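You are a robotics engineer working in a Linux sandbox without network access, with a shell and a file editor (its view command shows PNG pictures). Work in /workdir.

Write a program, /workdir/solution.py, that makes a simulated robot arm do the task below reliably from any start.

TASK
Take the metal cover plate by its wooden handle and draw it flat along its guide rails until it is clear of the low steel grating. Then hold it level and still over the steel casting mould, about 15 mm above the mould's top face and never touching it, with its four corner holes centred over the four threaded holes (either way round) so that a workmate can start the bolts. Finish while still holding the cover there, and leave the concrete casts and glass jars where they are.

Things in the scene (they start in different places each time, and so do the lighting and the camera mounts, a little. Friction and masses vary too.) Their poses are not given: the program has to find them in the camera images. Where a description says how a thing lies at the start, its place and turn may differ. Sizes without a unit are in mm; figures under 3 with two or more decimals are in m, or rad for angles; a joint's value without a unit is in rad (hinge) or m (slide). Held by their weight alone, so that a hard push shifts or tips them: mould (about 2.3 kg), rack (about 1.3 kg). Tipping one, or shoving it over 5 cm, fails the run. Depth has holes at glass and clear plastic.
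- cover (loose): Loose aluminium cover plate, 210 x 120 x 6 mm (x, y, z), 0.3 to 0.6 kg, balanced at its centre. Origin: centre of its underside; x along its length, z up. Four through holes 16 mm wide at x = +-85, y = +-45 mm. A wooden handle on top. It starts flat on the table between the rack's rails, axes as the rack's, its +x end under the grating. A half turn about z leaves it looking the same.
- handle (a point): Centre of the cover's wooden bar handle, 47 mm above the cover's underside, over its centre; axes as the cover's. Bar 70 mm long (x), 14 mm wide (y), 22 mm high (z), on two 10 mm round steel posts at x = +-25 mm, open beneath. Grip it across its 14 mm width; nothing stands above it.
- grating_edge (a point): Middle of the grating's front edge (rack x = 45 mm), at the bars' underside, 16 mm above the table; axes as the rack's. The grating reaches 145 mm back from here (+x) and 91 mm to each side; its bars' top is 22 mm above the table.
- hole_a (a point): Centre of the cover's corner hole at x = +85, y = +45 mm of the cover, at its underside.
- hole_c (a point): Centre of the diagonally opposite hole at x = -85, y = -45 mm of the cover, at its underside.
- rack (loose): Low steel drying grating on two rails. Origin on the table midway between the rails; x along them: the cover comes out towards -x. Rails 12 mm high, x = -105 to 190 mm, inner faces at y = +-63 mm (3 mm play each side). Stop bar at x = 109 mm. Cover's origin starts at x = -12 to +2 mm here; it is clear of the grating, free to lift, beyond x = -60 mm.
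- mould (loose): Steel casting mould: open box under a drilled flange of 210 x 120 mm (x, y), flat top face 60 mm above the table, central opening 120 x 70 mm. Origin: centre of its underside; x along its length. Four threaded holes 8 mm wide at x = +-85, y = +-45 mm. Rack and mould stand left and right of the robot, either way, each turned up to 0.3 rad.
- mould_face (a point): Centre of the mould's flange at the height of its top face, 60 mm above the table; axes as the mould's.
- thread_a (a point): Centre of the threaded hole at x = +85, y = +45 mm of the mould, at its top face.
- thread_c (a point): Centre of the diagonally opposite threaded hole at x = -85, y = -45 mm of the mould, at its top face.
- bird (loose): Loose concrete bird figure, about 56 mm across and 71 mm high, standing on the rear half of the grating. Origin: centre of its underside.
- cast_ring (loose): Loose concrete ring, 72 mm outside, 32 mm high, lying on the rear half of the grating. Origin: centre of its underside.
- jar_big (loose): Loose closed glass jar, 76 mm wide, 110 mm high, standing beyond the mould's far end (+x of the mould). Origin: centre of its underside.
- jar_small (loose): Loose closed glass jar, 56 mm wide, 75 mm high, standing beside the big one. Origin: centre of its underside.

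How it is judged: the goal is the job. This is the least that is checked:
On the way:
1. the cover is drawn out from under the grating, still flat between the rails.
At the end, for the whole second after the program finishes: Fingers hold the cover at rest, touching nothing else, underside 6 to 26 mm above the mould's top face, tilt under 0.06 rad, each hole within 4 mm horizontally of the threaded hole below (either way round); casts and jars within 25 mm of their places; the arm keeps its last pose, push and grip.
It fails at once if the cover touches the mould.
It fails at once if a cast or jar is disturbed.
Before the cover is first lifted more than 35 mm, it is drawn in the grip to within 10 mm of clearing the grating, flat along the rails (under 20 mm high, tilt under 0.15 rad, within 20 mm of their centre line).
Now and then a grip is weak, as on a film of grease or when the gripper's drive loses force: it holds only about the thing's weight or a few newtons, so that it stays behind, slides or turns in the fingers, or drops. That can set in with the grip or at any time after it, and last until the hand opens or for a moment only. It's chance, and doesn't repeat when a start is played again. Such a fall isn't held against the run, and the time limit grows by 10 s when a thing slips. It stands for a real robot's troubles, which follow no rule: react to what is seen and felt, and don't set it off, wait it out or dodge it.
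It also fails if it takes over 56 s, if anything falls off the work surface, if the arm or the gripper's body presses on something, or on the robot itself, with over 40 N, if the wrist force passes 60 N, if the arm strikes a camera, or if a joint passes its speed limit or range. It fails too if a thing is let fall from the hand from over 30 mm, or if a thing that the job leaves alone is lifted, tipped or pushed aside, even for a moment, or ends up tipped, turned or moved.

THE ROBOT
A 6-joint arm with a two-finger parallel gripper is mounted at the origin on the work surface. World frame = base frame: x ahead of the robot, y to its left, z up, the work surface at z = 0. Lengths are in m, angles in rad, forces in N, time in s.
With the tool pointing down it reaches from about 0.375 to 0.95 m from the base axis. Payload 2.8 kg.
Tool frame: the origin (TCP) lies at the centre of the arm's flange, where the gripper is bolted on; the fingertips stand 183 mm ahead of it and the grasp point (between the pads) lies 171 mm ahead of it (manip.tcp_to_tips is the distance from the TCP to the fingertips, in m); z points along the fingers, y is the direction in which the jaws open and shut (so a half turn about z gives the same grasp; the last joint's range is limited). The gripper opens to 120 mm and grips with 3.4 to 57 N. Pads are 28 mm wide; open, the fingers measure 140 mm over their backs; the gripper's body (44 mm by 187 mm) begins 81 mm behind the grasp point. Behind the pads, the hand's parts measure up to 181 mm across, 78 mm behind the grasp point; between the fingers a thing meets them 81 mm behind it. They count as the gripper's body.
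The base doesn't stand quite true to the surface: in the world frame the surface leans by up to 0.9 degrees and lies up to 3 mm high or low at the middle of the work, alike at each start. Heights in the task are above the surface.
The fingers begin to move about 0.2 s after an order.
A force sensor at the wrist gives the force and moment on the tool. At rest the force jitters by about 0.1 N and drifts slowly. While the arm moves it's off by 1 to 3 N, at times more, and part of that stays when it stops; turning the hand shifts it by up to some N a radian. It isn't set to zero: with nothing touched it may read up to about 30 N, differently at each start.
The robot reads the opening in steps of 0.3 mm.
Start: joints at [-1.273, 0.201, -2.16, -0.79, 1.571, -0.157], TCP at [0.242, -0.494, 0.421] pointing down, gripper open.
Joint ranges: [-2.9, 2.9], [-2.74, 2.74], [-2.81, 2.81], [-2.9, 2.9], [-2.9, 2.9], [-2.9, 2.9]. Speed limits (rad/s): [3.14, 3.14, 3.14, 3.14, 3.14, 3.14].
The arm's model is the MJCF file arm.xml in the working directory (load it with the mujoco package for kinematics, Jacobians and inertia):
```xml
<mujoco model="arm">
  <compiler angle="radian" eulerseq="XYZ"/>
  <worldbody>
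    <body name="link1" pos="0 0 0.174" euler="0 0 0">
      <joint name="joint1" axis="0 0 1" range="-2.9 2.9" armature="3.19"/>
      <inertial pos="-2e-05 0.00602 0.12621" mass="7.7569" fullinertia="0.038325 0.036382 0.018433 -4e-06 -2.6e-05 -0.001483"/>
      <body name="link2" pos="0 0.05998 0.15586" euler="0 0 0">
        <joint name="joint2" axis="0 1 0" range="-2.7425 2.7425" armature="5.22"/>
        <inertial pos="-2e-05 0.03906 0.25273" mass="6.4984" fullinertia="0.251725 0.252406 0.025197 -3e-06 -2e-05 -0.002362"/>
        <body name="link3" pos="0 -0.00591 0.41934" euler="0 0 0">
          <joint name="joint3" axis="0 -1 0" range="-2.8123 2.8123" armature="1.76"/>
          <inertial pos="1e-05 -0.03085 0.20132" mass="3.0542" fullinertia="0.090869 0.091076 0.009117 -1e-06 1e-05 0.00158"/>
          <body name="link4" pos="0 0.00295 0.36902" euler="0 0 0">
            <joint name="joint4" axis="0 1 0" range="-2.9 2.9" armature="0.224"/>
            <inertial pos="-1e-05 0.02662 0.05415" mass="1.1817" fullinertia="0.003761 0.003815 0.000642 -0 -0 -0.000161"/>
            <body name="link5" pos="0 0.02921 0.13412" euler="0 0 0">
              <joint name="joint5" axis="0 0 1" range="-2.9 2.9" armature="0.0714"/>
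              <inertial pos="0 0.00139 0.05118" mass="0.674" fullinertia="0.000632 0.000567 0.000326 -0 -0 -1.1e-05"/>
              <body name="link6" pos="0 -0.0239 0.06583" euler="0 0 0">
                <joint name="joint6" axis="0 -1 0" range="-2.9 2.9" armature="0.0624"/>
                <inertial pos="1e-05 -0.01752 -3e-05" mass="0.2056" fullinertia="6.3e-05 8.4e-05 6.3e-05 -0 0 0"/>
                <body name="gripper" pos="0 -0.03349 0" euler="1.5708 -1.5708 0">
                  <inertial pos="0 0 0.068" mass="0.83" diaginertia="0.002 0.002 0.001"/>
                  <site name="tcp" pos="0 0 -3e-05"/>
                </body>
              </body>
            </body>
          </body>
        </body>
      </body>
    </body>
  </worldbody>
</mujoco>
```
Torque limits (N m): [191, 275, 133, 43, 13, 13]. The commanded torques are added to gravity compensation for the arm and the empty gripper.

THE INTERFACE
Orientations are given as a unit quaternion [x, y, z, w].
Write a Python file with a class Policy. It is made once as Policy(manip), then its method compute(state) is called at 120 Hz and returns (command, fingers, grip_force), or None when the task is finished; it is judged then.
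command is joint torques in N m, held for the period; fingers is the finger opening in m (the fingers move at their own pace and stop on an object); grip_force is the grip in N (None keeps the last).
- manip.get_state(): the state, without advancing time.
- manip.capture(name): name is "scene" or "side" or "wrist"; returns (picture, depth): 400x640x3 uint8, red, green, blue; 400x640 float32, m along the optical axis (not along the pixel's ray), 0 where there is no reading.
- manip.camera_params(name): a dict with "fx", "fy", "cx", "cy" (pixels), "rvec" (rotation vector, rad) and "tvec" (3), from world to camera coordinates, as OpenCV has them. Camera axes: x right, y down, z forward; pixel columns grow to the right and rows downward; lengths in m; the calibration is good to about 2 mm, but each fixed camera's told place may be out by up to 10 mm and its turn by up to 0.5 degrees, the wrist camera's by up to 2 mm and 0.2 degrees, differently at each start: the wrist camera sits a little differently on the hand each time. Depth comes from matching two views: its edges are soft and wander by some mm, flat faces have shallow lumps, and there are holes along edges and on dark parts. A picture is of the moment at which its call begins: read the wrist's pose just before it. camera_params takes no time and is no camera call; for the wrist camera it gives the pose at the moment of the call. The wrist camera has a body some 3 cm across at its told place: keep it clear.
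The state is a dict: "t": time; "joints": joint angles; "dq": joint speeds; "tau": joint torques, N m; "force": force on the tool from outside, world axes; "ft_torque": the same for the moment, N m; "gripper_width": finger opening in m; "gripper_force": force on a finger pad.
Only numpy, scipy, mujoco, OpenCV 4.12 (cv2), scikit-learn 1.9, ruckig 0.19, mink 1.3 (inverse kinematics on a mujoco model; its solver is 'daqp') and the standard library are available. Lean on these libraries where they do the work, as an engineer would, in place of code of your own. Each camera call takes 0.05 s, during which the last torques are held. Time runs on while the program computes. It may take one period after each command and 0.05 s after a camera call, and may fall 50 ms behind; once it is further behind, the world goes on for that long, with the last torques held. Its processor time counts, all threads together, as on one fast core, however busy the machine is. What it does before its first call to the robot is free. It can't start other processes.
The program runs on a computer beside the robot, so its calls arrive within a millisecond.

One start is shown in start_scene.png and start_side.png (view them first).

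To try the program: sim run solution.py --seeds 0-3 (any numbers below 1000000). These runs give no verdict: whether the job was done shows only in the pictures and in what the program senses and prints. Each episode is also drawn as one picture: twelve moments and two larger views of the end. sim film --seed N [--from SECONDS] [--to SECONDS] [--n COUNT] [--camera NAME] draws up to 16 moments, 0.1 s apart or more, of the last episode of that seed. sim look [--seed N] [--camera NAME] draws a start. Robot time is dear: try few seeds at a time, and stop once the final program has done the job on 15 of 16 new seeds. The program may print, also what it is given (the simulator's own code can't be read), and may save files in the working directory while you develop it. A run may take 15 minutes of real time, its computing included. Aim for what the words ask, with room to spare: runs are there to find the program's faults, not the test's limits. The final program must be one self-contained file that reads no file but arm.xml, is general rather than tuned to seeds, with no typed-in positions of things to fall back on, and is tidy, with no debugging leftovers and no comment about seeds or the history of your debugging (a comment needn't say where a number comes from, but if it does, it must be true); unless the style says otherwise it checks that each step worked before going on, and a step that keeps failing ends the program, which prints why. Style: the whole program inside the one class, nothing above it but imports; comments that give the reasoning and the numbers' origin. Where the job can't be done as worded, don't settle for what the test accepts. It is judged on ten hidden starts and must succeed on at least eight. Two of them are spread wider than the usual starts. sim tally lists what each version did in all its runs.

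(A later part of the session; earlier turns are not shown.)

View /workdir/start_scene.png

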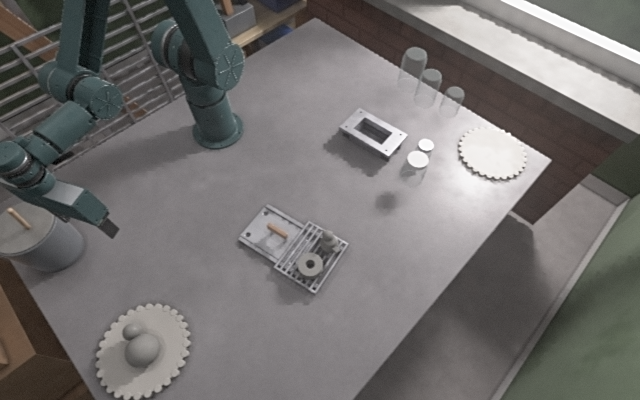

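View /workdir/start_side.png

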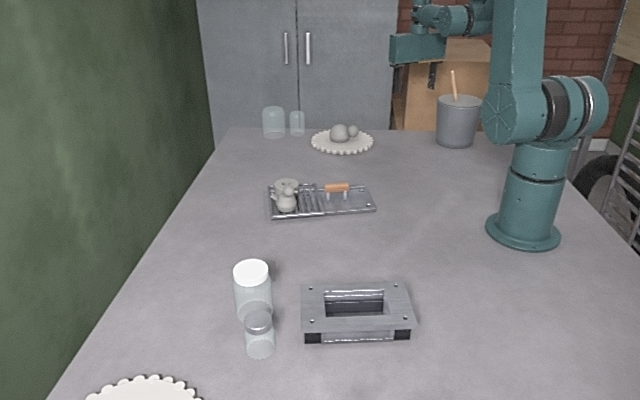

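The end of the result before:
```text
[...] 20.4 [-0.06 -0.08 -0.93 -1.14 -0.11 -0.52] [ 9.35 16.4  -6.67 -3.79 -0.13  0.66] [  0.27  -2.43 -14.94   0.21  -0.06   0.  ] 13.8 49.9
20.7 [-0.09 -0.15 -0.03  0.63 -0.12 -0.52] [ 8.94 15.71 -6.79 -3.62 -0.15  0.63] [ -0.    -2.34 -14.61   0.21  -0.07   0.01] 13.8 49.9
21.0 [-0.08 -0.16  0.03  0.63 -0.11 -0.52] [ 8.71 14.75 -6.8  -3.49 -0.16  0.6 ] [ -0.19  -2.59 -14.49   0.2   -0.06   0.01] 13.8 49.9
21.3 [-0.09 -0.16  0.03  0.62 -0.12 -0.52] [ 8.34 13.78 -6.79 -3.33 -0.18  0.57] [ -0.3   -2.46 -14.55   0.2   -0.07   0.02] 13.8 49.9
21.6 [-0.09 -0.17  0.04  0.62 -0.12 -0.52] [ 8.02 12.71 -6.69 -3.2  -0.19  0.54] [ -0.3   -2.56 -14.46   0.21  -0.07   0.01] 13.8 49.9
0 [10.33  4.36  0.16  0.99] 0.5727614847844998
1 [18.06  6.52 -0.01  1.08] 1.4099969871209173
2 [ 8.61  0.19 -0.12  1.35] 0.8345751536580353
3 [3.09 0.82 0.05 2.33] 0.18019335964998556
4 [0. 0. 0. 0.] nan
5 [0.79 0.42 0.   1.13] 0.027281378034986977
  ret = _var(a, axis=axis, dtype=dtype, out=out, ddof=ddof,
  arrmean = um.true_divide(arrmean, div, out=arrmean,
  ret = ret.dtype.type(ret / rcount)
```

```bash
cd /workdir; cat > v3.py <<'E'
import pickle,glob,numpy as np,cv2
from scipy.optimize import least_squares
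np.set_printoptions(precision=2,suppress=True,linewidth=200)
def cl(s):
    p,im,d,T=s;R=cv2.Rodrigues(p['rvec'])[0]; v,u=np.mgrid[:400,:640]
    r=np.stack([(u-p['cx'])/p['fx'],(v-p['cy'])/p['fy'],1+0*d],-1)@R;c=-R.T@p['tvec']
    F=np.diag([1,-1,-1.])
    r=r@T[:3,:3]@F;c=(c-T[:3,3])@T[:3,:3]@F
    return c,r,c+r*d[...,None]
def plane(P):
    for _ in range(5):
        c=np.linalg.lstsq(np.c_[P[:,:2],np.ones(len(P))],P[:,2])[0];r=P[:,2]-P[:,:2]@c[:2]-c[2];P=P[abs(r)<2.5*r.std()]
    return c,r.std()
def box(P,h): q=abs(P)-h;return q.max(1)
for f in sorted(glob.glob('data/q_*')):
    log,sh=pickle.load(open(f,'rb'));L=np.array(log);K=L[L[:,0]<10]
    for j in range(6):
        v=K[:,19+j];m=abs(v)>.004
        if m.sum()>10: print(j,np.linalg.lstsq(np.c_[np.sign(v),v][m],(K[:,25+j]-K[:,31+j])[m])[0])
    for k in['m_hi','m_lo','lift','near','over','end']:
        c,r,W=cl(sh[k]);T=sh[k][3];d=sh[k][2]
        z0=.06-T[2,3] if k[0]=='m' else -.212
        pl,sd=plane(W[(abs(W[...,2]-z0)<.007)&(abs(W[...,0])<.1)&(abs(W[...,1])<.055)])
        n=np.r_[-pl[:2],1];H=W@n-pl[2];Q=c+r*((pl[2]-c@n)/(r@n))[...,None]
        m=cv2.medianBlur(((abs(H)<.004)&(d>0)).astype('u1'),5);occ=cv2.dilate(((H>.008)&(d>0)).astype('u1'),np.ones((13,13)))
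        e=(m>cv2.erode(m,np.ones((3,3))))&(occ==0);P=Q[e][:,:2]
        def loc(x,P):a=x[2];return (P-x[:2])@np.array([[np.cos(a),-np.sin(a)],[np.sin(a),np.cos(a)]])
        s=least_squares(lambda x:box(loc(x,P),[.105,.06])-x[3],np.zeros(4),loss='cauchy',f_scale=.002)
        Tw=T[:3,:3]@np.diag([1,-1,-1]);cw=Tw@np.r_[s.x[:2],pl@np.r_[s.x[:2],1]]+T[:3,3]
        print(k,'plane',pl*1e3,round(sd*1e3,2),'fit',s.x*1e3,'mad',round(np.median(abs(s.fun))*1e3,2),'world',cw*1e3,Tw@n*1e3)
        if k[0]=='m':
            g=sh[k][1].mean(2).ravel();l=loc(s.x,Q[...,:2].reshape(-1,2));o=[]
            for h in[(.085,.045),(.085,-.045),(-.085,.045),(-.085,-.045)]:
                b=np.linalg.norm(l-h,axis=1)<.008;b&=g<.65*np.median(g[b]);o.append((l[b].mean(0)-h)*1e3)
            print('   holes',*o)
    c,r,W=cl(sh['m_hi'])
    for u,v in[(205,258),(211,290),(178,325),(182,362)]:print(W[v,u]*1e3)
    c,r,W=cl(sh['r_lo']);pl,_=plane(W[(abs(W[...,2]+.27)<.008)&(abs(W[...,1])>.1)]);H=W@np.r_[-pl[:2],1]-pl[2]
    m=(W[...,0]<-.04)&(W[...,0]>-.08)&(H<.03);print([round(np.median(H[m&(abs(W[...,1]-y/1e3)<.001)])*1e3,1).item() for y in range(54,82,2)], np.median(H[(abs(W[...,0])<.03)&(abs(W[...,1])<.004)]))
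a=[cv2.resize(sh[k][1][y:y+110,200:490,::-1],None,fx=3,fy=3,interpolation=cv2.INTER_CUBIC) for k,y in[('m_lo',30),('m_lo',285),('lift',20),('end',20),('near',0),('drawn',20)]]
cv2.imwrite('a.png',np.vstack([np.hstack(a[i:i+2]) for i in(0,2,4)]))
E
python v3.py
```

View /workdir/a.png

```text
0 [10.16  5.07]
1 [18.01  8.06]
2 [8.4  2.29]
3 [3.08 0.64]
5 [0.79 0.43]
m_hi plane [  11.04    8.93 -297.39] 0.72 fit [-11.01   6.11 -29.98  -2.46] mad 1.07 world [506.7  346.78  62.51] [ -11.09   -8.6  1000.  ]
   holes [-0.62  0.3 ] [-0.56  0.38] [-0.28  0.18] [-0.19  0.26]
m_lo plane [  11.06    9.06 -230.49] 0.65 fit [-10.89   5.95 -30.84  -2.01] mad 0.98 world [506.86 346.64  62.46] [-11.94  -9.12 999.99]
   holes [-0.79  0.34] [-0.59  0.55] [-0.38  0.16] [-0.32  0.29]
lift plane [  13.13    3.29 -211.79] 0.61 fit [-3.8   1.09 -3.38 -1.97] mad 0.45 world [ 350.53 -215.55  118.06] [ -11.19   -7.58 1000.  ]
near plane [  13.05    3.16 -211.82] 0.62 fit [-3.55  1.16 -4.74 -2.03] mad 0.49 world [453.93 341.47 118.03] [ -12.6    -2.55 1000.01]
over plane [  12.87    2.78 -211.81] 0.62 fit [-3.7   1.22 -3.82 -1.93] mad 0.51 world [513.92 341.37 118.1 ] [ -12.64   -2.34 1000.  ]
end plane [  13.2     2.94 -211.82] 0.61 fit [-3.74  1.31 -5.48 -1.84] mad 0.46 world [513.97 341.52  84.14] [ -13.58   -2.8  1000.  ]
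[   8.79   61.21 -174.26]
[ 84.    13.53 -19.29]
[   1.19   61.32 -137.11]
[ -39.37   73.71 -167.14]
[5.9, 6.0, 5.6, 4.0, 5.0, 11.1, 12.0, 12.1, 12.2, 11.3, 8.6, 4.8, 1.4, 0.2] 0.05788389465611632
0 [10.36  4.59]
1 [17.93  7.04]
2 [8.36 1.54]
3 [3.03 0.84]
5 [0.78 0.43]
m_hi plane [  10.07    9.69 -301.95] 0.72 fit [-6.16 -8.53  9.82 -2.5 ] mad 1.09 world [ 481.12 -165.85   57.91] [ -12.47   -6.6  1000.  ]
   holes [-0.58  0.13] [-0.86  0.21] [-0.16  0.77] [-0.48  1.04]
m_lo plane [   9.15    9.23 -235.04] 0.65 fit [-6.36 -8.46 13.45 -1.83] mad 0.96 world [ 481.06 -165.75   57.89] [-12.21  -5.96 999.99]
   holes [-0.69  0.29] [-0.7   0.46] [-0.08  0.49] [-0.26  0.69]
lift plane [   9.17    2.74 -211.71] 0.61 fit [-3.14 -0.51  0.29 -1.71] mad 0.44 world [472.46 144.24 118.2 ] [  -8.89   -0.34 1000.01]
near plane [   9.01    2.99 -211.7 ] 0.62 fit [-2.77 -0.49 -0.58 -1.94] mad 0.45 world [ 426.54 -159.27  118.34] [  -9.96   -0.24 1000.  ]
over plane [   9.02    2.37 -211.71] 0.61 fit [-2.99 -0.55  1.04 -1.82] mad 0.47 world [ 486.26 -159.08  118.21] [  -9.12   -0.02 1000.  ]
end plane [   9.      2.73 -211.72] 0.61 fit [-2.84 -0.55 -0.36 -1.78] mad 0.41 world [ 486.49 -159.17   84.28] [  -9.83   -0.03 1000.  ]
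[  11.3    59.61 -169.08]
[  -6.2    59.52 -173.19]
[ 84.    13.52 -19.29]
[ -11.94   60.32 -134.27]
[6.0, 6.2, 5.7, 4.1, 4.0, 11.1, 11.9, 11.9, 12.0, 11.7, 9.9, 6.1, 1.9, 0.6] 0.05773437690792586
```

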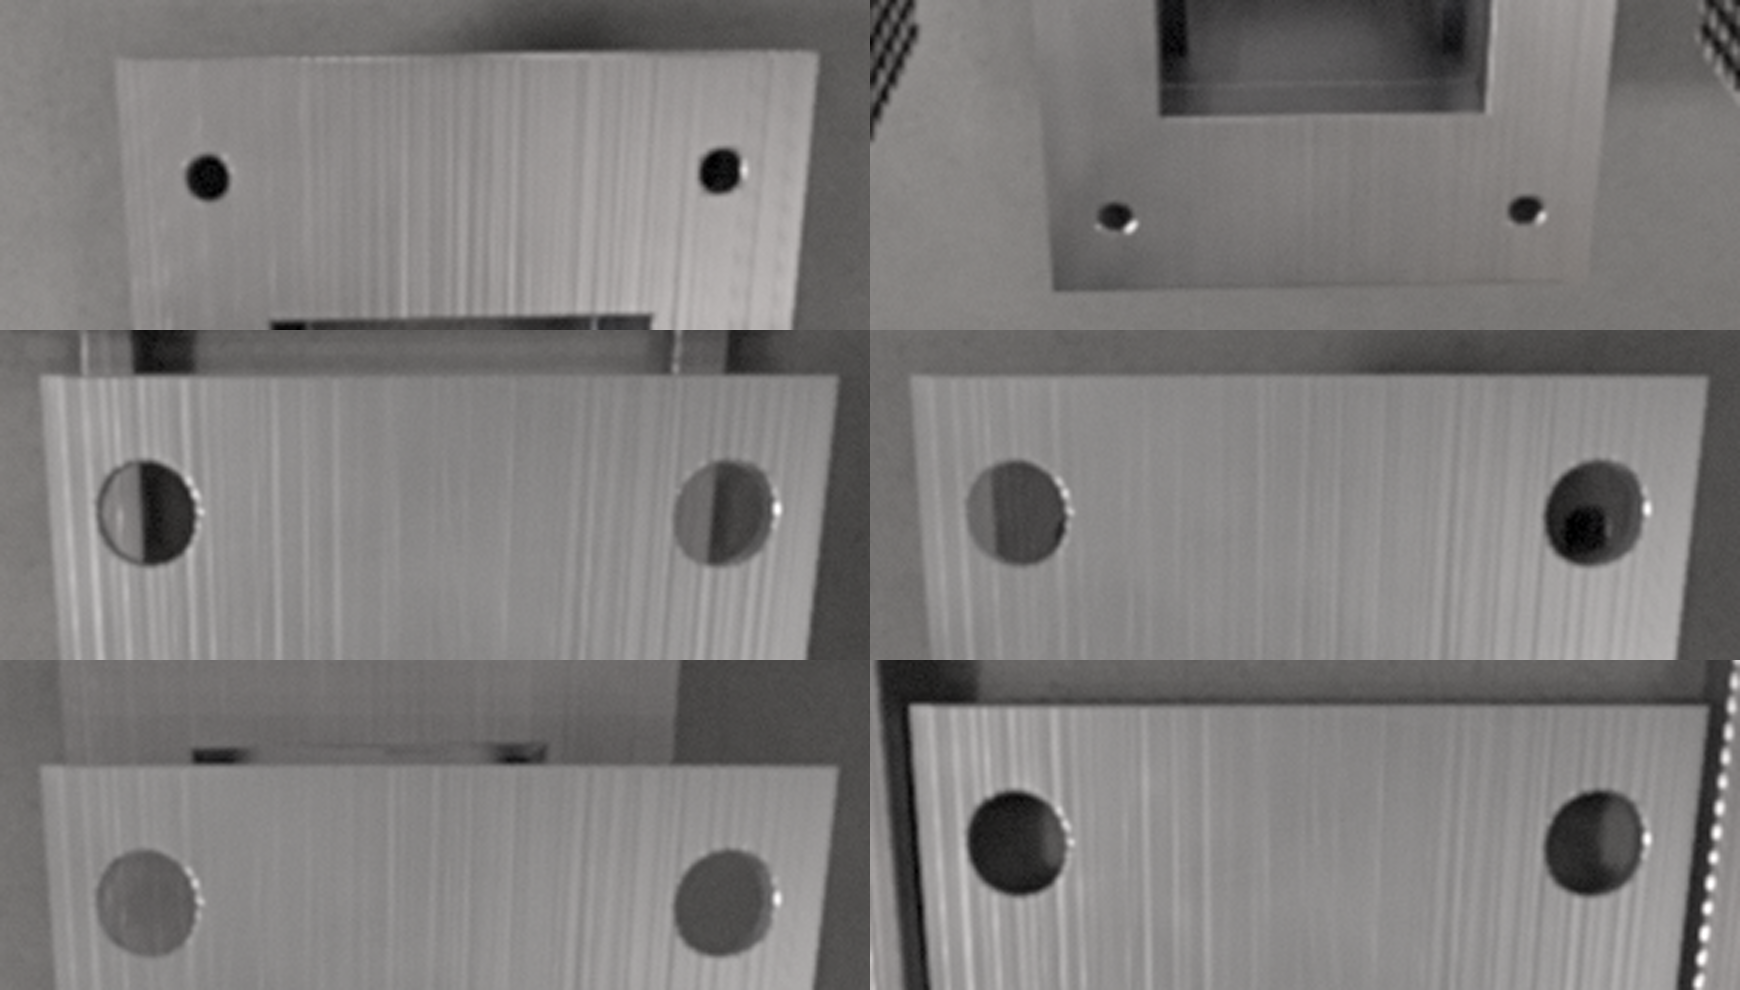

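```bash
cd /workdir; cat > solution.py <<'E'
from itertools import product
from types import SimpleNamespace

import cv2
import mujoco
import numpy as np
import ruckig
from numpy.linalg import inv, norm
from scipy.optimize import least_squares


class Policy:
    """Draws the cover out of its rack and holds it over the mould, holes aligned.

    A fixed camera says roughly where things are. All fine measuring is done by the
    wrist camera. It sees the mould from the pose in which the cover is later held, and
    then the cover in the hand, so its mounting error cancels out of the alignment.

    The steps are generators that yield once per control period. Poses are 4x4
    matrices; those of the cover and the mould lie at the centre of their TOP faces.
    Units: m, rad, N, s.
    """

    class Trouble(Exception):
        """A step did not work; the text says how."""

    # Dimensions from the task description.
    PLATE_HALF = np.array([0.105, 0.060])       # cover and flange alike
    OPENING_HALF = np.array([0.060, 0.035])
    BAR_HALF = np.array([0.035, 0.007])
    HOLES = np.array([[0.085, 0.045], [0.085, -0.045], [-0.085, 0.045], [-0.085, -0.045]])
    COVER_HOLE_RADIUS = 0.008
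    THREAD_RADIUS = 0.004
    THICKNESS = 0.006
    BAR_CENTRE = 0.047 - THICKNESS
    BAR_TOP = BAR_CENTRE + 0.011
    MOULD_HEIGHT = 0.060
    RAIL_HEIGHT = 0.012
    GRATING_TOP = 0.022
    GRATING_EDGE = 0.045
    CLEAR_X = -0.060
    GAP = 0.015
    MIN_REACH, MAX_REACH = 0.375, 0.95
    PERIOD = 1 / 120

    # Choices.
    GRIP = 55.0             # nearly all the gripper has; the wooden bar can take it
    WIDE_OPEN = 0.120       # keeps the fingers out of the wrist camera's way
    PART_OPEN = 0.044       # 15 mm to spare on each side of the bar
    BITE = 0.020            # tips past the bar's centre: the whole bar lies on the pads
    DRAWN_X = CLEAR_X - 0.015
    EASE = 0.002            # drawn with its weight off, still deep between the 12 mm rails
    HEADROOM = 0.035        # over whatever the carried cover passes
    CELL = 0.005            # the table map's cell, and its corner and size (x, y)
    MAP_CORNER = np.array([0.1, -0.8])
    MAP_SHAPE = (170, 320)

    # Dry and viscous joint friction, fitted to the torques of free moves of this arm
    # (joint 5 hardly moves with the tool down: its figures are rough).
    DRY = np.array([10.2, 18.0, 8.4, 3.05, 0.33, 0.78])
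    VISCOUS = np.array([4.8, 7.5, 1.9, 0.7, 0.3, 0.4])
    BANDWIDTH = 28.0        # rad/s; low enough to ride out a camera call's held torques

    def __init__(self, manip):
        cv2.setNumThreads(1)
        self.manip = manip
        self.model = mujoco.MjModel.from_xml_path("arm.xml")
        self.data = mujoco.MjData(self.model)
        # The tool in the cover's frame: pointing down, its camera over the +x end.
        height = self.BAR_CENTRE - self.BITE + manip.tcp_to_tips
        self.grasp = self.frame(z=height) @ np.diag([1.0, -1.0, -1.0, 1.0])
        self.in_hand = inv(self.grasp)          # the cover in the tool's frame
        self.seat = None                        # the same, as glanced at when gripped
        self.last_glance = 0.0
        self.mould = self.cover = self.rack = None
        self.bare_table = self.obstacles = None
        self.fingers = self.WIDE_OPEN
        self.state = manip.get_state()
        self.q = np.array(self.state["joints"])
        self.dq, self.ddq, self.integral = np.zeros((3, 6))
        self.plan = self.job()

    def compute(self, state):
        self.state = state
        try:
            next(self.plan)
        except StopIteration:
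            return None
        except self.Trouble as trouble:
            self.say(f"giving up: {trouble}")
            return None
        return self.servo(), self.fingers, self.GRIP

    def say(self, text):
        print(f"{self.state['t']:5.1f} s  {text}")

    def require(self, condition, complaint):
        if not condition:
            raise self.Trouble(complaint)

    # ------------------------------------------------------------------ the job

    def job(self):
        yield from self.attempt(self.survey, 3)
        yield from self.attempt(self.inspect_mould, 3)
        for _ in range(5):
            yield from self.attempt(self.inspect_cover, 3, self.search_for_cover)
            try:
                yield from self.take_handle()
                if self.under_grating(self.cover):
                    yield from self.draw_out()
                yield from self.carry()
                yield from self.present()
                return
            except self.Trouble as trouble:
                self.say(f"{trouble}; letting go safely to grip afresh")
                yield from self.put_down()
        raise self.Trouble("five grips in a row did not bring the cover to the mould")

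    def attempt(self, step, tries, remedy=None):
        for left in reversed(range(tries)):
            try:
                return (yield from step())
            except self.Trouble as trouble:
                if not left:
                    raise
                self.say(f"{trouble}; trying again")
                if remedy:
                    yield from remedy()

    def survey(self):
        """Rough poses and a table map; the side camera fills in what the other misses."""
        yield from self.wait(0.05)
        for name in ("scene", "side"):
            view = self.look(name)
            table = self.find_table(view)
            if self.obstacles is None:
                self.map_table(view, table)
            if self.mould is None:
                self.mould = self.spot_mould(view, table)
            if self.cover is None:
                self.cover = self.spot_cover(view, table)
            if self.mould is not None and self.cover is not None:
                return
        raise self.Trouble("the fixed cameras do not show both the mould and the handle")

    def inspect_mould(self):
        """Measure the flange from well above, then from where the hand will finish."""
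        for above in (0.07, 0.0):
            yield from self.move(self.goal(above) @ self.grasp, speed=0.6, accel=1.2)
            yield from self.settle()
            view = self.look("wrist")
            face = self.mould
            for band in (0.02, 0.005):
                p = self.points(view, face)
                on_flange = ((self.outside(p, self.PLATE_HALF) < -0.005)
                             & (self.outside(p, self.OPENING_HALF) > 0.005))
                face = face @ self.fit_plane(p[on_flange & (abs(p[..., 2]) < band)], "flange")
                face = self.fit_outline(view, face, self.PLATE_HALF, "flange")
            self.mould = self.centre_on_holes(view, face, self.HOLES, self.THREAD_RADIUS)

    def inspect_cover(self):
        """Measure the lying cover from above, then again closer and squared up to it."""
        self.fingers = self.WIDE_OPEN
        # 0.12 above the grasp, the fingertips pass over the tallest jar with 37 mm to spare.
        yield from self.rise_to((self.cover @ self.grasp)[2, 3] + 0.12)
        for above in (0.12, 0.055):
            yield from self.move(self.cover @ self.frame(z=above) @ self.grasp, speed=0.5, accel=1.2)
            yield from self.settle()
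            view = self.look("wrist")
            cover = self.spot_cover(view, self.table())
            self.require(cover is not None, "the wrist camera does not see the handle")
            for _ in range(2):
                cover = cover @ self.plate_plane(self.points(view, cover))
                bar = self.fit_outline(view, cover @ self.frame(z=self.BAR_TOP), self.BAR_HALF, "handle")
                cover = bar @ self.frame(z=-self.BAR_TOP)
            self.cover = cover
        if self.rack is None:
            self.rack = self.measure_rack(view)

    def search_for_cover(self):
        """Back off for a wider view and ask each camera in turn for the handle."""
        yield from self.rise_to(0.48)
        yield from self.settle()
        for name in ("wrist", "scene", "side"):
            view = self.look(name)
            cover = self.spot_cover(view, self.find_table(view))
            if cover is not None:
                self.cover = cover
                return

    def take_handle(self):
        self.fingers = self.PART_OPEN
        yield from self.move(self.cover @ self.grasp, speed=0.1, max_force=12.0)
        yield from self.settle()
        self.fingers = 0.0
        yield from self.wait(1.5, until=self.grip_firm)
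        yield from self.wait(0.15)
        self.require(self.grip_firm(), "the fingers did not close firmly on the handle")
        self.in_hand = inv(self.grasp)
        self.in_hand = self.seat = self.glance()

    def draw_out(self):
        """Slide along the rails' centre line until the cover's end is well past the grating."""
        height = (inv(self.rack) @ self.held())[2, 3] + self.EASE
        drawn = self.rack @ self.frame(x=self.DRAWN_X, z=height)
        yield from self.move_cover(self.held() @ self.frame(z=self.EASE), speed=0.02)
        yield from self.move_cover(drawn, speed=0.07)
        self.check_hold(now=True)
        self.require(not self.under_grating(self.held()), "the cover is still under the grating")
        self.cover = self.held() @ self.frame(z=-self.EASE)

    def carry(self):
        """Lift straight up, then cross to above the mould."""
        bow, height = self.plan_route()
        yield from self.move_cover(self.level_at(self.held(), height), speed=0.15)
        yield from self.settle()
        self.measure_in_hand()
        yield from self.move_cover(self.level_at(self.mould, height), speed=0.4, bow=bow)

    def present(self):
        """Come down to the gap and correct until the holes are seen to line up."""
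        for _ in range(4):
            yield from self.move_cover(self.goal(), speed=0.08)
            yield from self.settle()
            self.measure_in_hand()
            error = inv(self.goal()) @ self.held()
            off = self.apply(error, self.HOLES)
            sideways, upwards = norm(off[:, :2] - self.HOLES, axis=1).max(), abs(off[:, 2]).max()
            # A quarter or less of what is allowed, leaving the rest to measuring error.
            if sideways < 0.001 and upwards < 0.002:
                yield from self.wait(0.3)
                self.check_hold(now=True)
                self.say(f"holding the cover {1e3 * (self.GAP + error[2, 3]):.1f} mm over the "
                         f"mould, worst hole {1e3 * sideways:.1f} mm off as measured")
                return
        raise self.Trouble("the cover will not settle over the holes")

    def put_down(self):
        """Stand the cover somewhere safe if it is still in the fingers, and open them."""
        if self.seat is not None:
            lying = self.held()
            try:
                self.check_not_dropped()
                if self.height_of(lying) > self.RAIL_HEIGHT + self.THICKNESS:
                    spot = self.resting_place()
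                    over = self.level_at(spot, self.height_of(lying))
                    if norm(over[:2, 3] - lying[:2, 3]) > 0.005:
                        height = max(self.height_of(lying), self.height_of(self.goal(0.02)))
                        yield from self.move(self.level_at(spot, height) @ inv(self.in_hand),
                                             speed=0.4, accel=1.5, check=self.check_not_dropped)
                    yield from self.move(spot @ self.frame(z=0.012) @ inv(self.in_hand), speed=0.15,
                                         max_force=12.0, check=self.check_not_dropped)
                else:
                    spot = self.level_at(lying, self.height_of(self.cover))
                yield from self.move(self.frame(z=spot[2, 3] - self.held()[2, 3]) @ self.fk(self.q),
                                     speed=0.025, max_force=10.0, check=self.check_not_dropped)
            except self.Trouble as trouble:
                self.say(f"setting down ended early: {trouble}")
            self.cover = self.level_at(self.held(), self.THICKNESS)
        self.seat = None
        self.fingers = self.PART_OPEN
        yield from self.wait(1.5, until=self.hand_open)
        self.require(self.hand_open(), "the fingers do not open")
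        yield from self.rise_to(self.fk(self.q)[2, 3] + 0.04)

    # ------------------------------------------------------- watching the grip

    def hand_open(self):
        return self.state["gripper_width"] > self.PART_OPEN - 0.005

    def grip_firm(self):
        return (abs(self.state["gripper_width"] - 2 * self.BAR_HALF[1]) < 0.003
                and self.state["gripper_force"] > 0.5 * self.GRIP)

    def check_not_dropped(self):
        self.require(self.state["gripper_width"] > self.BAR_HALF[1], "the cover has left the fingers")

    def check_hold(self, now=False):
        """Feel the grip every period; look at it often too, as grease does not show in the force."""
        self.check_not_dropped()
        self.require(self.grip_firm(), "the grip has gone weak")
        if now or self.state["t"] > self.last_glance + 0.15:
            self.in_hand = self.glance()
            change = inv(self.seat) @ self.in_hand
            slid, turned = norm(change[:3, 3]), norm(self.rotvec(change))
            self.require(slid < 0.002 and turned < 0.025,
                         f"the cover slid {1e3 * slid:.1f} mm and turned {turned:.3f} rad in the fingers")

    def glance(self):
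        """Quick pose of the cover in the hand, which works under the grating too.

        The pads fix y and yaw; the plate's plane and the bar's end face give the rest.
        """
        view = self.look("wrist")
        self.last_glance = self.state["t"]
        p = self.points(view, view.tool @ self.in_hand, stride=2)
        plane = self.plate_plane(p)
        x, y, z = self.apply(inv(plane), p[abs(p[..., 1]) < 0.004]).T
        end = x[(x > 0) & (x < 0.08) & (abs(z - self.BAR_CENTRE) < 0.007)]
        self.require(len(end) >= 4, "the handle is not where the fingers took it")
        return self.in_hand @ plane @ self.frame(x=np.median(end) - self.BAR_HALF[0])

    def measure_in_hand(self):
        """Exact pose of the lifted cover in the hand, from its outline and its two visible holes."""
        self.check_hold(now=True)
        view = self.look("wrist")
        cover = self.fit_outline(view, view.tool @ self.in_hand, self.PLATE_HALF, "cover")
        cover = self.centre_on_holes(view, cover, self.HOLES[:2], self.COVER_HOLE_RADIUS)
        self.in_hand = inv(view.tool) @ cover

    # ------------------------------------------------------- places and routes

    def table(self):
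        return self.mould @ self.frame(z=-self.MOULD_HEIGHT)

    def goal(self, above=0.0):
        return self.mould @ self.frame(z=self.GAP + self.THICKNESS + above)

    def held(self):
        return self.fk(self.state["joints"]) @ self.in_hand

    def height_of(self, pose):
        return (inv(self.table()) @ pose)[2, 3]

    def level_at(self, pose, height):
        """The pose laid parallel to the table, at a height above it."""
        local = inv(self.table()) @ pose
        return self.table() @ self.frame(*local[:2, 3], height, np.arctan2(local[1, 0], local[0, 0]))

    def under_grating(self, cover):
        """Whether a corner of the cover is beneath the bars, or within 5 mm of that."""
        corners = self.PLATE_HALF * np.sign(self.HOLES)
        x, y, z = self.apply(inv(self.rack) @ cover, corners).T
        return np.any((x > self.GRATING_EDGE - 0.005) & (x < 0.19) & (abs(y) < 0.075) & (z < self.GRATING_TOP))

    def plan_route(self):
        """Bow and height of the way to the mould.

        A jar or cast may stand in the straight way. Bowing towards the robot keeps the
        cover low and from over them; where reach forbids that, it goes over the top.
        """
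        start, end = self.held(), self.goal()
        heights = self.apply(inv(self.table()), self.obstacles)[:, 2]
        not_mould = self.outside(self.apply(inv(self.mould), self.obstacles), self.PLATE_HALF) > 0.02
        things, heights = self.obstacles[not_mould], heights[not_mould]
        nearest = min(self.MIN_REACH, norm(start[:2, 3]), norm(end[:2, 3])) - 0.001
        routes = []
        for shift in np.arange(-0.12, 0.121, 0.02):
            bow = np.array([shift, 0.0, 0.0])
            way = [self.between(start, end, s, bow) for s in np.linspace(0, 1, 15)]
            passed = np.zeros(len(things), bool)
            for pose in way:
                # 30 mm covers the fixed camera's error (10 mm and 0.5 degrees at 1.2 m).
                passed |= self.outside(self.apply(inv(pose), things), self.PLATE_HALF) < 0.03
            top = heights[passed].max(initial=0.0)
            cramped = max(0.0, nearest - min(norm(pose[:2, 3]) for pose in way))
            routes.append((10 * cramped + top + 0.2 * abs(shift), bow, top))
        _, bow, top = min(routes, key=lambda route: route[0])
        return bow, max(top, self.MOULD_HEIGHT) + self.HEADROOM + self.THICKNESS

    def resting_place(self):
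        """The nearest bare patch of table that takes the cover, or else where it was picked up."""
        held = self.held()
        here = self.level_at(held, self.THICKNESS)
        outline = np.mgrid[-1:1:25j, -1:1:15j].reshape(2, -1).T * (self.PLATE_HALF + 0.02)
        tall = self.obstacles[self.obstacles[:, 2] > held[2, 3] - 0.005]
        back = norm(self.cover[:2, 3] - here[:2, 3])
        for step in sorted(product(np.arange(-0.24, 0.05, 0.02), np.arange(-0.24, 0.25, 0.02)), key=norm):
            if norm(step) >= back:
                break
            spot = here @ self.frame(*step)
            p = self.apply(spot, outline)
            cells = np.clip((p[:, :2] - self.MAP_CORNER) / self.CELL, 0, np.subtract(self.MAP_SHAPE, 1))
            # The rails are too low for the map to show; the rack spans x = -105 to 190 mm.
            rack = self.outside(self.apply(inv(self.rack @ self.frame(x=0.0425)), p), [0.1475, 0.08])
            if (norm(spot[:2, 3]) > self.MIN_REACH and rack.min() > 0
                    and self.bare_table[tuple(cells.round().astype(int).T)].all()
                    and all(np.all(self.outside(self.apply(inv(self.between(here, spot, s)), tall),
                                                self.PLATE_HALF) > 0.015) for s in (0.25, 0.5, 0.75))):
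                return spot
        return self.cover

    # -------------------------------------------------------------------- vision

    def look(self, name):
        tool = self.fk(self.manip.get_state()["joints"])
        c = self.manip.camera_params(name)
        rgb, depth = self.manip.capture(name)
        self.state = self.manip.get_state()
        to_camera = np.eye(4)
        to_camera[:3, :3] = cv2.Rodrigues(np.array(c["rvec"], float))[0]
        to_camera[:3, 3] = c["tvec"]
        rays = np.ones(rgb.shape, np.float32)
        rays[..., 0] = (np.arange(rgb.shape[1]) - c["cx"]) / c["fx"]
        rays[..., 1] = (np.arange(rgb.shape[0])[:, None] - c["cy"]) / c["fy"]
        return SimpleNamespace(rgb=rgb, rays=rays, tool=tool, to_camera=to_camera,
                               cloud=rays * np.where(depth > 0, depth, np.nan)[..., None],
                               focal=(c["fx"], c["fy"]), centre=(c["cx"], c["cy"]))

    @staticmethod
    def points(view, pose, stride=1):
        """Each pixel's point in the pose's frame; NaN where there is no depth."""
        return cv2.transform(view.cloud[::stride, ::stride], inv(view.to_camera @ pose)[:3])

    @staticmethod
    def on_plane(view, pose, mask):
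        """Where the masked pixels' rays meet the pose's xy plane: free of depth noise."""
        camera = inv(view.to_camera @ pose)
        rays = view.rays[mask] @ camera[:3, :3].T
        return camera[:2, 3] - rays[:, :2] * (camera[2, 3] / rays[:, 2:])

    def sample(self, view, image, pose, xy):
        """The image's values at a 2-D array of places on the pose's xy plane."""
        p = self.apply(view.to_camera @ pose, xy)
        pixels = p[..., :2] / p[..., 2:] * view.focal + view.centre
        return cv2.remap(image.astype(np.float32), pixels.astype(np.float32), None, cv2.INTER_LINEAR)

    def on_map(self, view, mask, plane):
        cells = np.moveaxis(np.indices(self.MAP_SHAPE), 0, -1)
        return self.sample(view, self.despeckle(mask), plane, self.MAP_CORNER + self.CELL * cells)

    @staticmethod
    def despeckle(mask):
        return cv2.medianBlur(mask.astype(np.uint8), 5)

    def in_reach(self, p):
        return (p[..., 0] > 0.2) & (np.hypot(p[..., 0], p[..., 1]) < self.MAX_REACH)

    def find_table(self, view):
        """The table as this camera sees it, which takes up the camera's height and tilt errors."""
        p = self.points(view, np.eye(4), stride=4)
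        return self.fit_plane(p[self.in_reach(p) & (abs(p[..., 2]) < 0.04)], "table", noise=0.003)

    def map_table(self, view, table):
        """Note where the table is bare and what stands on it (the tallest thing is 110 mm)."""
        p = self.points(view, table)
        self.bare_table = self.on_map(view, abs(p[..., 2]) < 0.012, table) > 0.5
        standing = self.in_reach(p) & (p[..., 2] > 0.04) & (p[..., 2] < 0.13)
        standing &= (self.despeckle(standing) > 0) & (cv2.dilate(self.wood(view), np.ones((9, 9))) == 0)
        self.obstacles = p[standing]

    def spot_mould(self, view, table):
        """Rough pose of the flange: the best match of its frame shape to what is 60 mm high."""
        level = table @ self.frame(z=self.MOULD_HEIGHT)
        seen = self.on_map(view, abs(self.points(view, level)[..., 2]) < 0.012, level)
        cells = np.moveaxis(np.mgrid[-30:31, -30:31], 0, -1) * self.CELL
        best, pose = 0.45, None                 # a perfect match scores 1, a solid slab 0
        for yaw in np.radians(np.arange(-85, 90, 5)):
            p = self.apply(self.frame(yaw=-yaw), cells)
            rim = self.outside(p, self.PLATE_HALF)
            flange = (rim < 0) & (self.outside(p, self.OPENING_HALF) > 0)
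            empty = (rim < 0.02) & ~flange
            score = cv2.filter2D(seen, -1, flange / flange.sum() - empty / empty.sum(),
                                 borderType=cv2.BORDER_CONSTANT)
            if score.max() > best:
                best = score.max()
                xy = self.MAP_CORNER + self.CELL * np.array(np.unravel_index(score.argmax(), score.shape))
                pose = self.frame(*xy, self.MOULD_HEIGHT, yaw)
        return pose

    @staticmethod
    def wood(view):
        """Orange pixels. Nearly all else is grey, so the picture's median gives the light's tint."""
        r, g, b = cv2.split(view.rgb.astype(np.float32))
        warmth = (r - b) / (r + b + 20)
        mask = (warmth > np.median(warmth[::8, ::8]) + 0.09) & (r > 1.08 * g)
        return cv2.morphologyEx(mask.astype(np.uint8), cv2.MORPH_CLOSE, np.ones((3, 3)))

    def spot_cover(self, view, table):
        """Rough pose of the cover, +x away from the robot, from the biggest handle-sized wooden blob."""
        p = self.points(view, table)
        wood = self.wood(view) & self.in_reach(p) & (p[..., 2] > 0.015) & (p[..., 2] < 0.13)
        _, labels, stats, _ = cv2.connectedComponentsWithStats(cv2.dilate(wood, np.ones((5, 5))))
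        for label in 1 + np.argsort(-stats[1:, cv2.CC_STAT_AREA])[:8]:
            blob = (labels == label) & (wood > 0)
            if blob.sum() < 20:
                continue
            top = table @ self.frame(z=np.percentile(p[blob][:, 2], 70))
            xy = self.on_plane(view, top, blob)
            centre, size, _ = cv2.minAreaRect(xy.astype(np.float32))
            if 0.04 < max(size) < 0.12 and min(size) < 0.06:
                axis = np.linalg.eigh(np.cov(xy.T))[1][:, 1]
                axis = axis * np.sign(axis @ centre)
                return top @ self.frame(*centre, -self.BAR_TOP, np.arctan2(axis[1], axis[0]))
        return None

    def fit_plane(self, p, what, noise=0.001):
        """The lift and tilt that lay the xy plane into the points."""
        self.require(len(p) > 100, f"too little of the {what} is seen")
        p = p[::len(p) // 1000 + 1].astype(float)
        design = np.c_[p[:, :2], np.ones(len(p))]
        plane = [0.0, 0.0, np.median(p[:, 2])]
        for loss in ("soft_l1", "cauchy"):      # the first finds it, the second sheds outliers
            fit = least_squares(lambda c: design @ c - p[:, 2], plane, jac=lambda c: design.copy(),
                                loss=loss, f_scale=noise, x_scale="jac", ftol=1e-5)
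            plane = fit.x
        self.require(np.median(abs(fit.fun)) < 2 * noise, f"the {what} does not look flat")
        z = np.array([-plane[0], -plane[1], 1.0])
        x = np.array([1.0, 0.0, plane[0]])
        axes = np.c_[x, np.cross(z, x), z]
        pose = self.frame(z=plane[2])
        pose[:3, :3] = axes / norm(axes, axis=0)
        return pose

    def plate_plane(self, p):
        """The cover's top face, from two strips clear of the fingers, rails and grating."""
        x, y, z = np.moveaxis(p, -1, 0)
        strips = (x > -0.07) & (x < 0.035) & (abs(y) > 0.028) & (abs(y) < 0.052) & (abs(z) < 0.035)
        return self.fit_plane(p[strips], "cover")

    def fit_outline(self, view, pose, half, what):
        """Shift and turn the pose in its plane until a rectangle fits the face's depth outline.

        Soft depth edges shrink the face all round, so that margin is fitted as well.
        """
        z = self.points(view, pose)[..., 2]
        face = self.despeckle(abs(z) < 0.004)
        hidden = cv2.dilate(self.despeckle(z > 0.008), np.ones((15, 15)))
        xy = self.on_plane(view, pose, (face > cv2.erode(face, None)) & (hidden == 0))

        def misfit(v):
            return self.outside(self.apply(inv(self.frame(v[0], v[1], 0, v[2])), xy), half) + v[3]

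        v = np.array([0.0, 0.0, 0.0, 0.002])
        for gate in (0.02, 0.004):
            xy = xy[abs(misfit(v)) < gate]
            self.require(len(xy) > 80, f"too little of the {what}'s outline is seen")
            v = least_squares(misfit, v, loss="soft_l1", f_scale=0.001, ftol=1e-5).x
        self.require(abs(v[3]) < 0.005 and np.median(abs(misfit(v))) < 0.0015,
                     f"the outline seen is not the {what}'s")
        return pose @ self.frame(v[0], v[1], 0, v[2])

    def centre_on_holes(self, view, pose, holes, radius):
        """Nudge the pose, by 2 mm at most each way, to where the holes' rims show best in the picture."""
        grey = cv2.cvtColor(view.rgb, cv2.COLOR_RGB2GRAY)
        angles = np.linspace(0, 2 * np.pi, 40, endpoint=False)
        circle = np.c_[np.cos(angles), np.sin(angles)]
        shifts = np.mgrid[-0.002:0.002:21j, -0.002:0.002:21j].reshape(2, -1).T
        inner, outer = (self.sample(view, grey, pose, shifts[:, None] + (holes[:, None] + r * circle).reshape(-1, 2))
                        for r in (radius - 0.0004, radius + 0.0004))
        # The root keeps a few glints from outvoting the rest of the rim.
        return pose @ self.frame(*shifts[np.sqrt(abs(outer - inner)).sum(axis=1).argmax()])

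    def measure_rack(self, view):
        """The rack's pose from its rails and its grating's edge, starting from the cover in it."""
        rack = self.cover @ self.frame(z=-self.THICKNESS)
        for _ in range(2):
            x, y, z = self.points(view, rack).reshape(-1, 3).T
            rails = ((abs(z - self.RAIL_HEIGHT) < 0.002) & (x > -0.085) & (x < 0.03)
                     & (abs(y) > 0.055) & (abs(y) < 0.085))
            bars = (abs(z - self.GRATING_TOP) < 0.003) & (x > 0.02) & (x < 0.08) & (abs(abs(y) - 0.04) < 0.02)
            self.require(min((rails & (y > 0)).sum(), (rails & (y < 0)).sum(), bars.sum()) > 100,
                         "the rails and the grating are not seen round the cover")
            design = np.c_[np.ones(rails.sum()), x[rails], np.sign(y[rails])]
            offset, slope, _ = np.linalg.lstsq(design, y[rails], rcond=None)[0]
            rack = rack @ self.frame(np.percentile(x[bars], 2) - self.GRATING_EDGE, offset, 0, slope)
        return rack

    # -------------------------------------------------------------------- motion

    def servo(self):
        """Computed torque with friction fed forward; the integral takes up the cover's weight."""
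        error = self.q - self.state["joints"]
        self.data.qpos[:] = self.state["joints"]
        mujoco.mj_forward(self.model, self.data)
        w = self.BANDWIDTH
        spring, drive = np.zeros((2, 6))
        mujoco.mj_mulM(self.model, self.data, spring, w * w * error)
        mujoco.mj_mulM(self.model, self.data, drive, self.ddq + 1.5 * w * (self.dq - self.state["dq"]))
        self.integral = np.clip(self.integral + 4 * self.PERIOD * spring, -0.7 * self.DRY, 0.7 * self.DRY)
        # The error term leans a stuck joint towards its target. Staying just under the
        # true friction, this part cannot by itself set a joint hunting.
        friction = 0.9 * self.DRY * np.tanh((self.dq + 5 * error) / 0.003) + self.VISCOUS * self.dq
        return spring + drive + self.integral + friction

    def move(self, goal, speed, accel=0.8, bow=0.0, max_force=25.0, check=None):
        """Take the tool to a pose. On a bump or a failed check, brake on the path and raise."""
        yield                                   # lets the clock catch up after image work
        start = self.fk(self.q)
        # A turn counts as the arc it makes at 0.3 m, which keeps the wrist far below its speed limit.
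        length = max(norm(goal[:3, 3] - start[:3, 3]) + 2 * norm(bow),
                     0.3 * norm(self.rotvec(inv(start) @ goal)), 1e-5)
        order = ruckig.InputParameter(1)
        order.current_position, order.target_position = [0.0], [length]
        order.max_velocity, order.max_acceleration, order.max_jerk = [speed], [accel], [5 * accel]
        timing = ruckig.Trajectory(1)
        ruckig.Ruckig(1).calculate(order, timing)
        began, rest_force, trouble = self.state["t"], np.array(self.state["force"]), None
        while self.state["t"] < began + timing.duration:
            if trouble is None:
                try:
                    self.require(norm(self.state["force"] - rest_force) < max_force, "the hand met resistance")
                    if check:
                        check()
                except self.Trouble as caught:
                    trouble = caught
                    order.current_position, order.current_velocity, order.current_acceleration = (
                        timing.at_time(self.state["t"] - began))
                    order.control_interface = ruckig.ControlInterface.Velocity
                    order.max_acceleration, order.max_jerk = [2.0], [30.0]
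                    ruckig.Ruckig(1).calculate(order, timing)
                    began = self.state["t"]
            h = 2 * self.PERIOD
            times = np.clip(self.state["t"] - began + np.array([-h, 0, h]), 0, timing.duration)
            before, self.q, after = [self.ik(self.between(start, goal, timing.at_time(t)[0][0] / length, bow))
                                     for t in times]
            self.dq, self.ddq = (after - before) / (2 * h), (after - 2 * self.q + before) / h ** 2
            yield
        self.dq, self.ddq = np.zeros((2, 6))
        if trouble:
            yield
            raise trouble

    def move_cover(self, goal, speed, bow=0.0):
        # 14 N: the cover's weight (6 N at most) and the moving sensor's error, with room.
        yield from self.move(goal @ inv(self.in_hand), speed, bow=bow, max_force=14.0, check=self.check_hold)

    def rise_to(self, height):
        tool = self.fk(self.q)
        if height > tool[2, 3]:
            yield from self.move(self.frame(z=height - tool[2, 3]) @ tool, speed=0.3, accel=1.5)

    def wait(self, seconds, until=lambda: False):
        end = self.state["t"] + seconds
        yield
        while self.state["t"] < end and not until():
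            yield

    def settle(self):
        yield from self.wait(0.1)
        yield from self.wait(0.5, until=lambda: abs(self.q - self.state["joints"]).max() < 0.0007
                             and abs(self.state["dq"]).max() < 0.005)

    def fk(self, q):
        self.data.qpos[:] = q
        mujoco.mj_kinematics(self.model, self.data)
        pose = np.eye(4)
        pose[:3, :3] = self.data.site_xmat[0].reshape(3, 3)
        pose[:3, 3] = self.data.site_xpos[0]
        return pose

    def ik(self, goal):
        """Newton steps from the present set point, which is never more than a few periods away."""
        q, jacobian = self.q.copy(), np.zeros((6, 6))
        for _ in range(3):
            pose = self.fk(q)
            mujoco.mj_comPos(self.model, self.data)
            mujoco.mj_jacSite(self.model, self.data, jacobian[:3], jacobian[3:], 0)
            q += np.linalg.solve(jacobian, np.r_[goal[:3, 3] - pose[:3, 3], self.rotvec(goal[:3, :3] @ pose[:3, :3].T)])
        self.require(np.all(abs(q) < self.model.jnt_range[:, 1] - 0.03), "the way leads out of the joints' range")
        return q

    # ------------------------------------------------------------------ geometry

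    @staticmethod
    def frame(x=0.0, y=0.0, z=0.0, yaw=0.0):
        c, s = np.cos(yaw), np.sin(yaw)
        return np.array([[c, -s, 0, x], [s, c, 0, y], [0, 0, 1, z], [0, 0, 0, 1]], float)

    @staticmethod
    def apply(pose, p):
        """Transform points; 2-D ones are taken to lie at z = 0."""
        return p @ pose[:3, :p.shape[-1]].T + pose[:3, 3]

    @staticmethod
    def rotvec(pose):
        quat, vector = np.zeros(4), np.zeros(3)
        mujoco.mju_mat2Quat(quat, pose[:3, :3].flatten())
        mujoco.mju_quat2Vel(vector, quat, 1.0)
        return vector

    @staticmethod
    def outside(p, half):
        """How far points lie outside a centred rectangle (negative inside)."""
        return np.maximum(abs(p[..., 0]) - half[0], abs(p[..., 1]) - half[1])

    def between(self, start, end, share, bow=0.0):
        """A pose on the way from start to end; bow is the way's offset at its middle."""
        pose = np.eye(4)
        turn = self.rotvec(start[:3, :3].T @ end[:3, :3])
        pose[:3, :3] = start[:3, :3] @ cv2.Rodrigues(share * turn)[0]
        pose[:3, 3] = (1 - share) * start[:3, 3] + share * end[:3, 3] + 4 * share * (1 - share) * bow
        return pose
E
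cat > tail.txt <<'E'

import pickle, time
_P=Policy
class Policy(_P):
    def __init__(s,m):
        s.log=[];s.views=[];s.gl=[];s.cpu=[];super().__init__(m)
    def look(s,n):
        v=super().look(n);s.lastv=v
        import sys
        who=sys._getframe(1).f_code.co_name
        if who!='glance': s.views.append((who,s.state['t'],v))
        return v
    def glance(s):
        t=time.process_time()
        try: g=super().glance()
        except s.Trouble: s.views.append(('badglance',s.state['t'],s.lastv));raise
        if s.seat is not None:
            c=inv(s.seat)@g;s.gl.append(np.r_[s.state['t'],c[:3,3]*1e3,s.rotvec(c)*1e3,(time.process_time()-t)*1e3])
        return g
    def plan_route(s):
        r=super().plan_route();print('  t %.1f route'%s.state['t'],r[0][0].round(2),round(r[1],3),'cover',s.held()[:2,3].round(3),'mould',s.mould[:3,3].round(3));return r
    def hook(s,r): return r
    def compute(s,st):
        r=super().compute(st)
        h=inv(s.rack)@s.held() if s.seat is not None else np.full((4,4),np.nan)
        s.log.append(np.r_[s.state['t'],s.q-s.state['joints'],s.state['dq'],s.state['force'],s.state['gripper_width'],s.state['gripper_force'],(s.fk(s.q)-s.fk(s.state['joints']))[:3,3],h[:3,3],h[1,0],h[2,0]])
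        if r is None:
            L=np.array(s.log);G=np.array(s.gl);np.set_printoptions(precision=1,suppress=True,linewidth=200)
            if len(G):print('  glance max',abs(G[:,1:]).max(0))
            d=L[(L[:,21]>-.06)&(abs(L[:,22])<.03)&(L[:,23]<.04)]
            if len(d):print('  draw x0 %.1f'%(d[0,21]*1e3),'y,z,yaw,pitch',d[:,22:].min(0)*1e3,d[:,22:].max(0)*1e3,'F',np.ptp(d[:,13:16],axis=0))
            name='data/r_%d.pkl'%(time.time()*1000%1e8);print('  ',name)
            for v in s.views: v[2].rays=None
            pickle.dump(dict(L=L,G=G,views=s.views,last=s.lastv,mould=s.mould,in_hand=s.in_hand,rack=s.rack,bare=s.bare_table,obs=s.obstacles),open(name,'wb'))
            return None
        return s.hook(r)
E
cat solution.py tail.txt > dev.py; time sim run dev.py --seeds 0-3
```

```text
seed 0: ran (13.79 s, 0.15 s of it while the program computed)
  peaks (forces smoothed over 0.04 s; joint_speed as a share of its limit): {'wrist_N': 2.0, 'joint_speed': 0.51}
  printed:
      6.2 s  the wrist camera does not see the handle; trying again
      9.3 s  the wrist camera does not see the handle; trying again
     12.5 s  giving up: the wrist camera does not see the handle
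       data/r_88744871.pkl
seed 1: ran (14.56 s, 0.16 s of it while the program computed)
  peaks (forces smoothed over 0.04 s; joint_speed as a share of its limit): {'wrist_N': 1.76, 'joint_speed': 0.5}
  printed:
      6.9 s  the wrist camera does not see the handle; trying again
     10.1 s  the wrist camera does not see the handle; trying again
     13.3 s  giving up: the wrist camera does not see the handle
       data/r_88745330.pkl
seed 2: ran (13.32 s, 0.16 s of it while the program computed)
  peaks (forces smoothed over 0.04 s; joint_speed as a share of its limit): {'wrist_N': 2.02, 'joint_speed': 0.38}
  printed:
      5.7 s  the wrist camera does not see the handle; trying again
      8.9 s  the wrist camera does not see the handle; trying again
     12.0 s  giving up: the wrist camera does not see the handle
       data/r_88745056.pkl
seed 3: ran (13.97 s, 0.16 s of it while the program computed)
  peaks (forces smoothed over 0.04 s; joint_speed as a share of its limit): {'wrist_N': 1.8, 'joint_speed': 0.47}
  printed:
      6.3 s  the wrist camera does not see the handle; trying again
      9.5 s  the wrist camera does not see the handle; trying again
     12.7 s  giving up: the wrist camera does not see the handle
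       data/r_88744253.pkl
seed 0 drawn, picture: /workdir/pics/film_12_0.png
seed 1 drawn, picture: /workdir/pics/film_12_1.png
seed 2 drawn, picture: /workdir/pics/film_12_2.png
seed 3 drawn, picture: /workdir/pics/film_12_3.png
4 run

real	0m13.729s
user	0m0.016s
sys	0m0.012s
```

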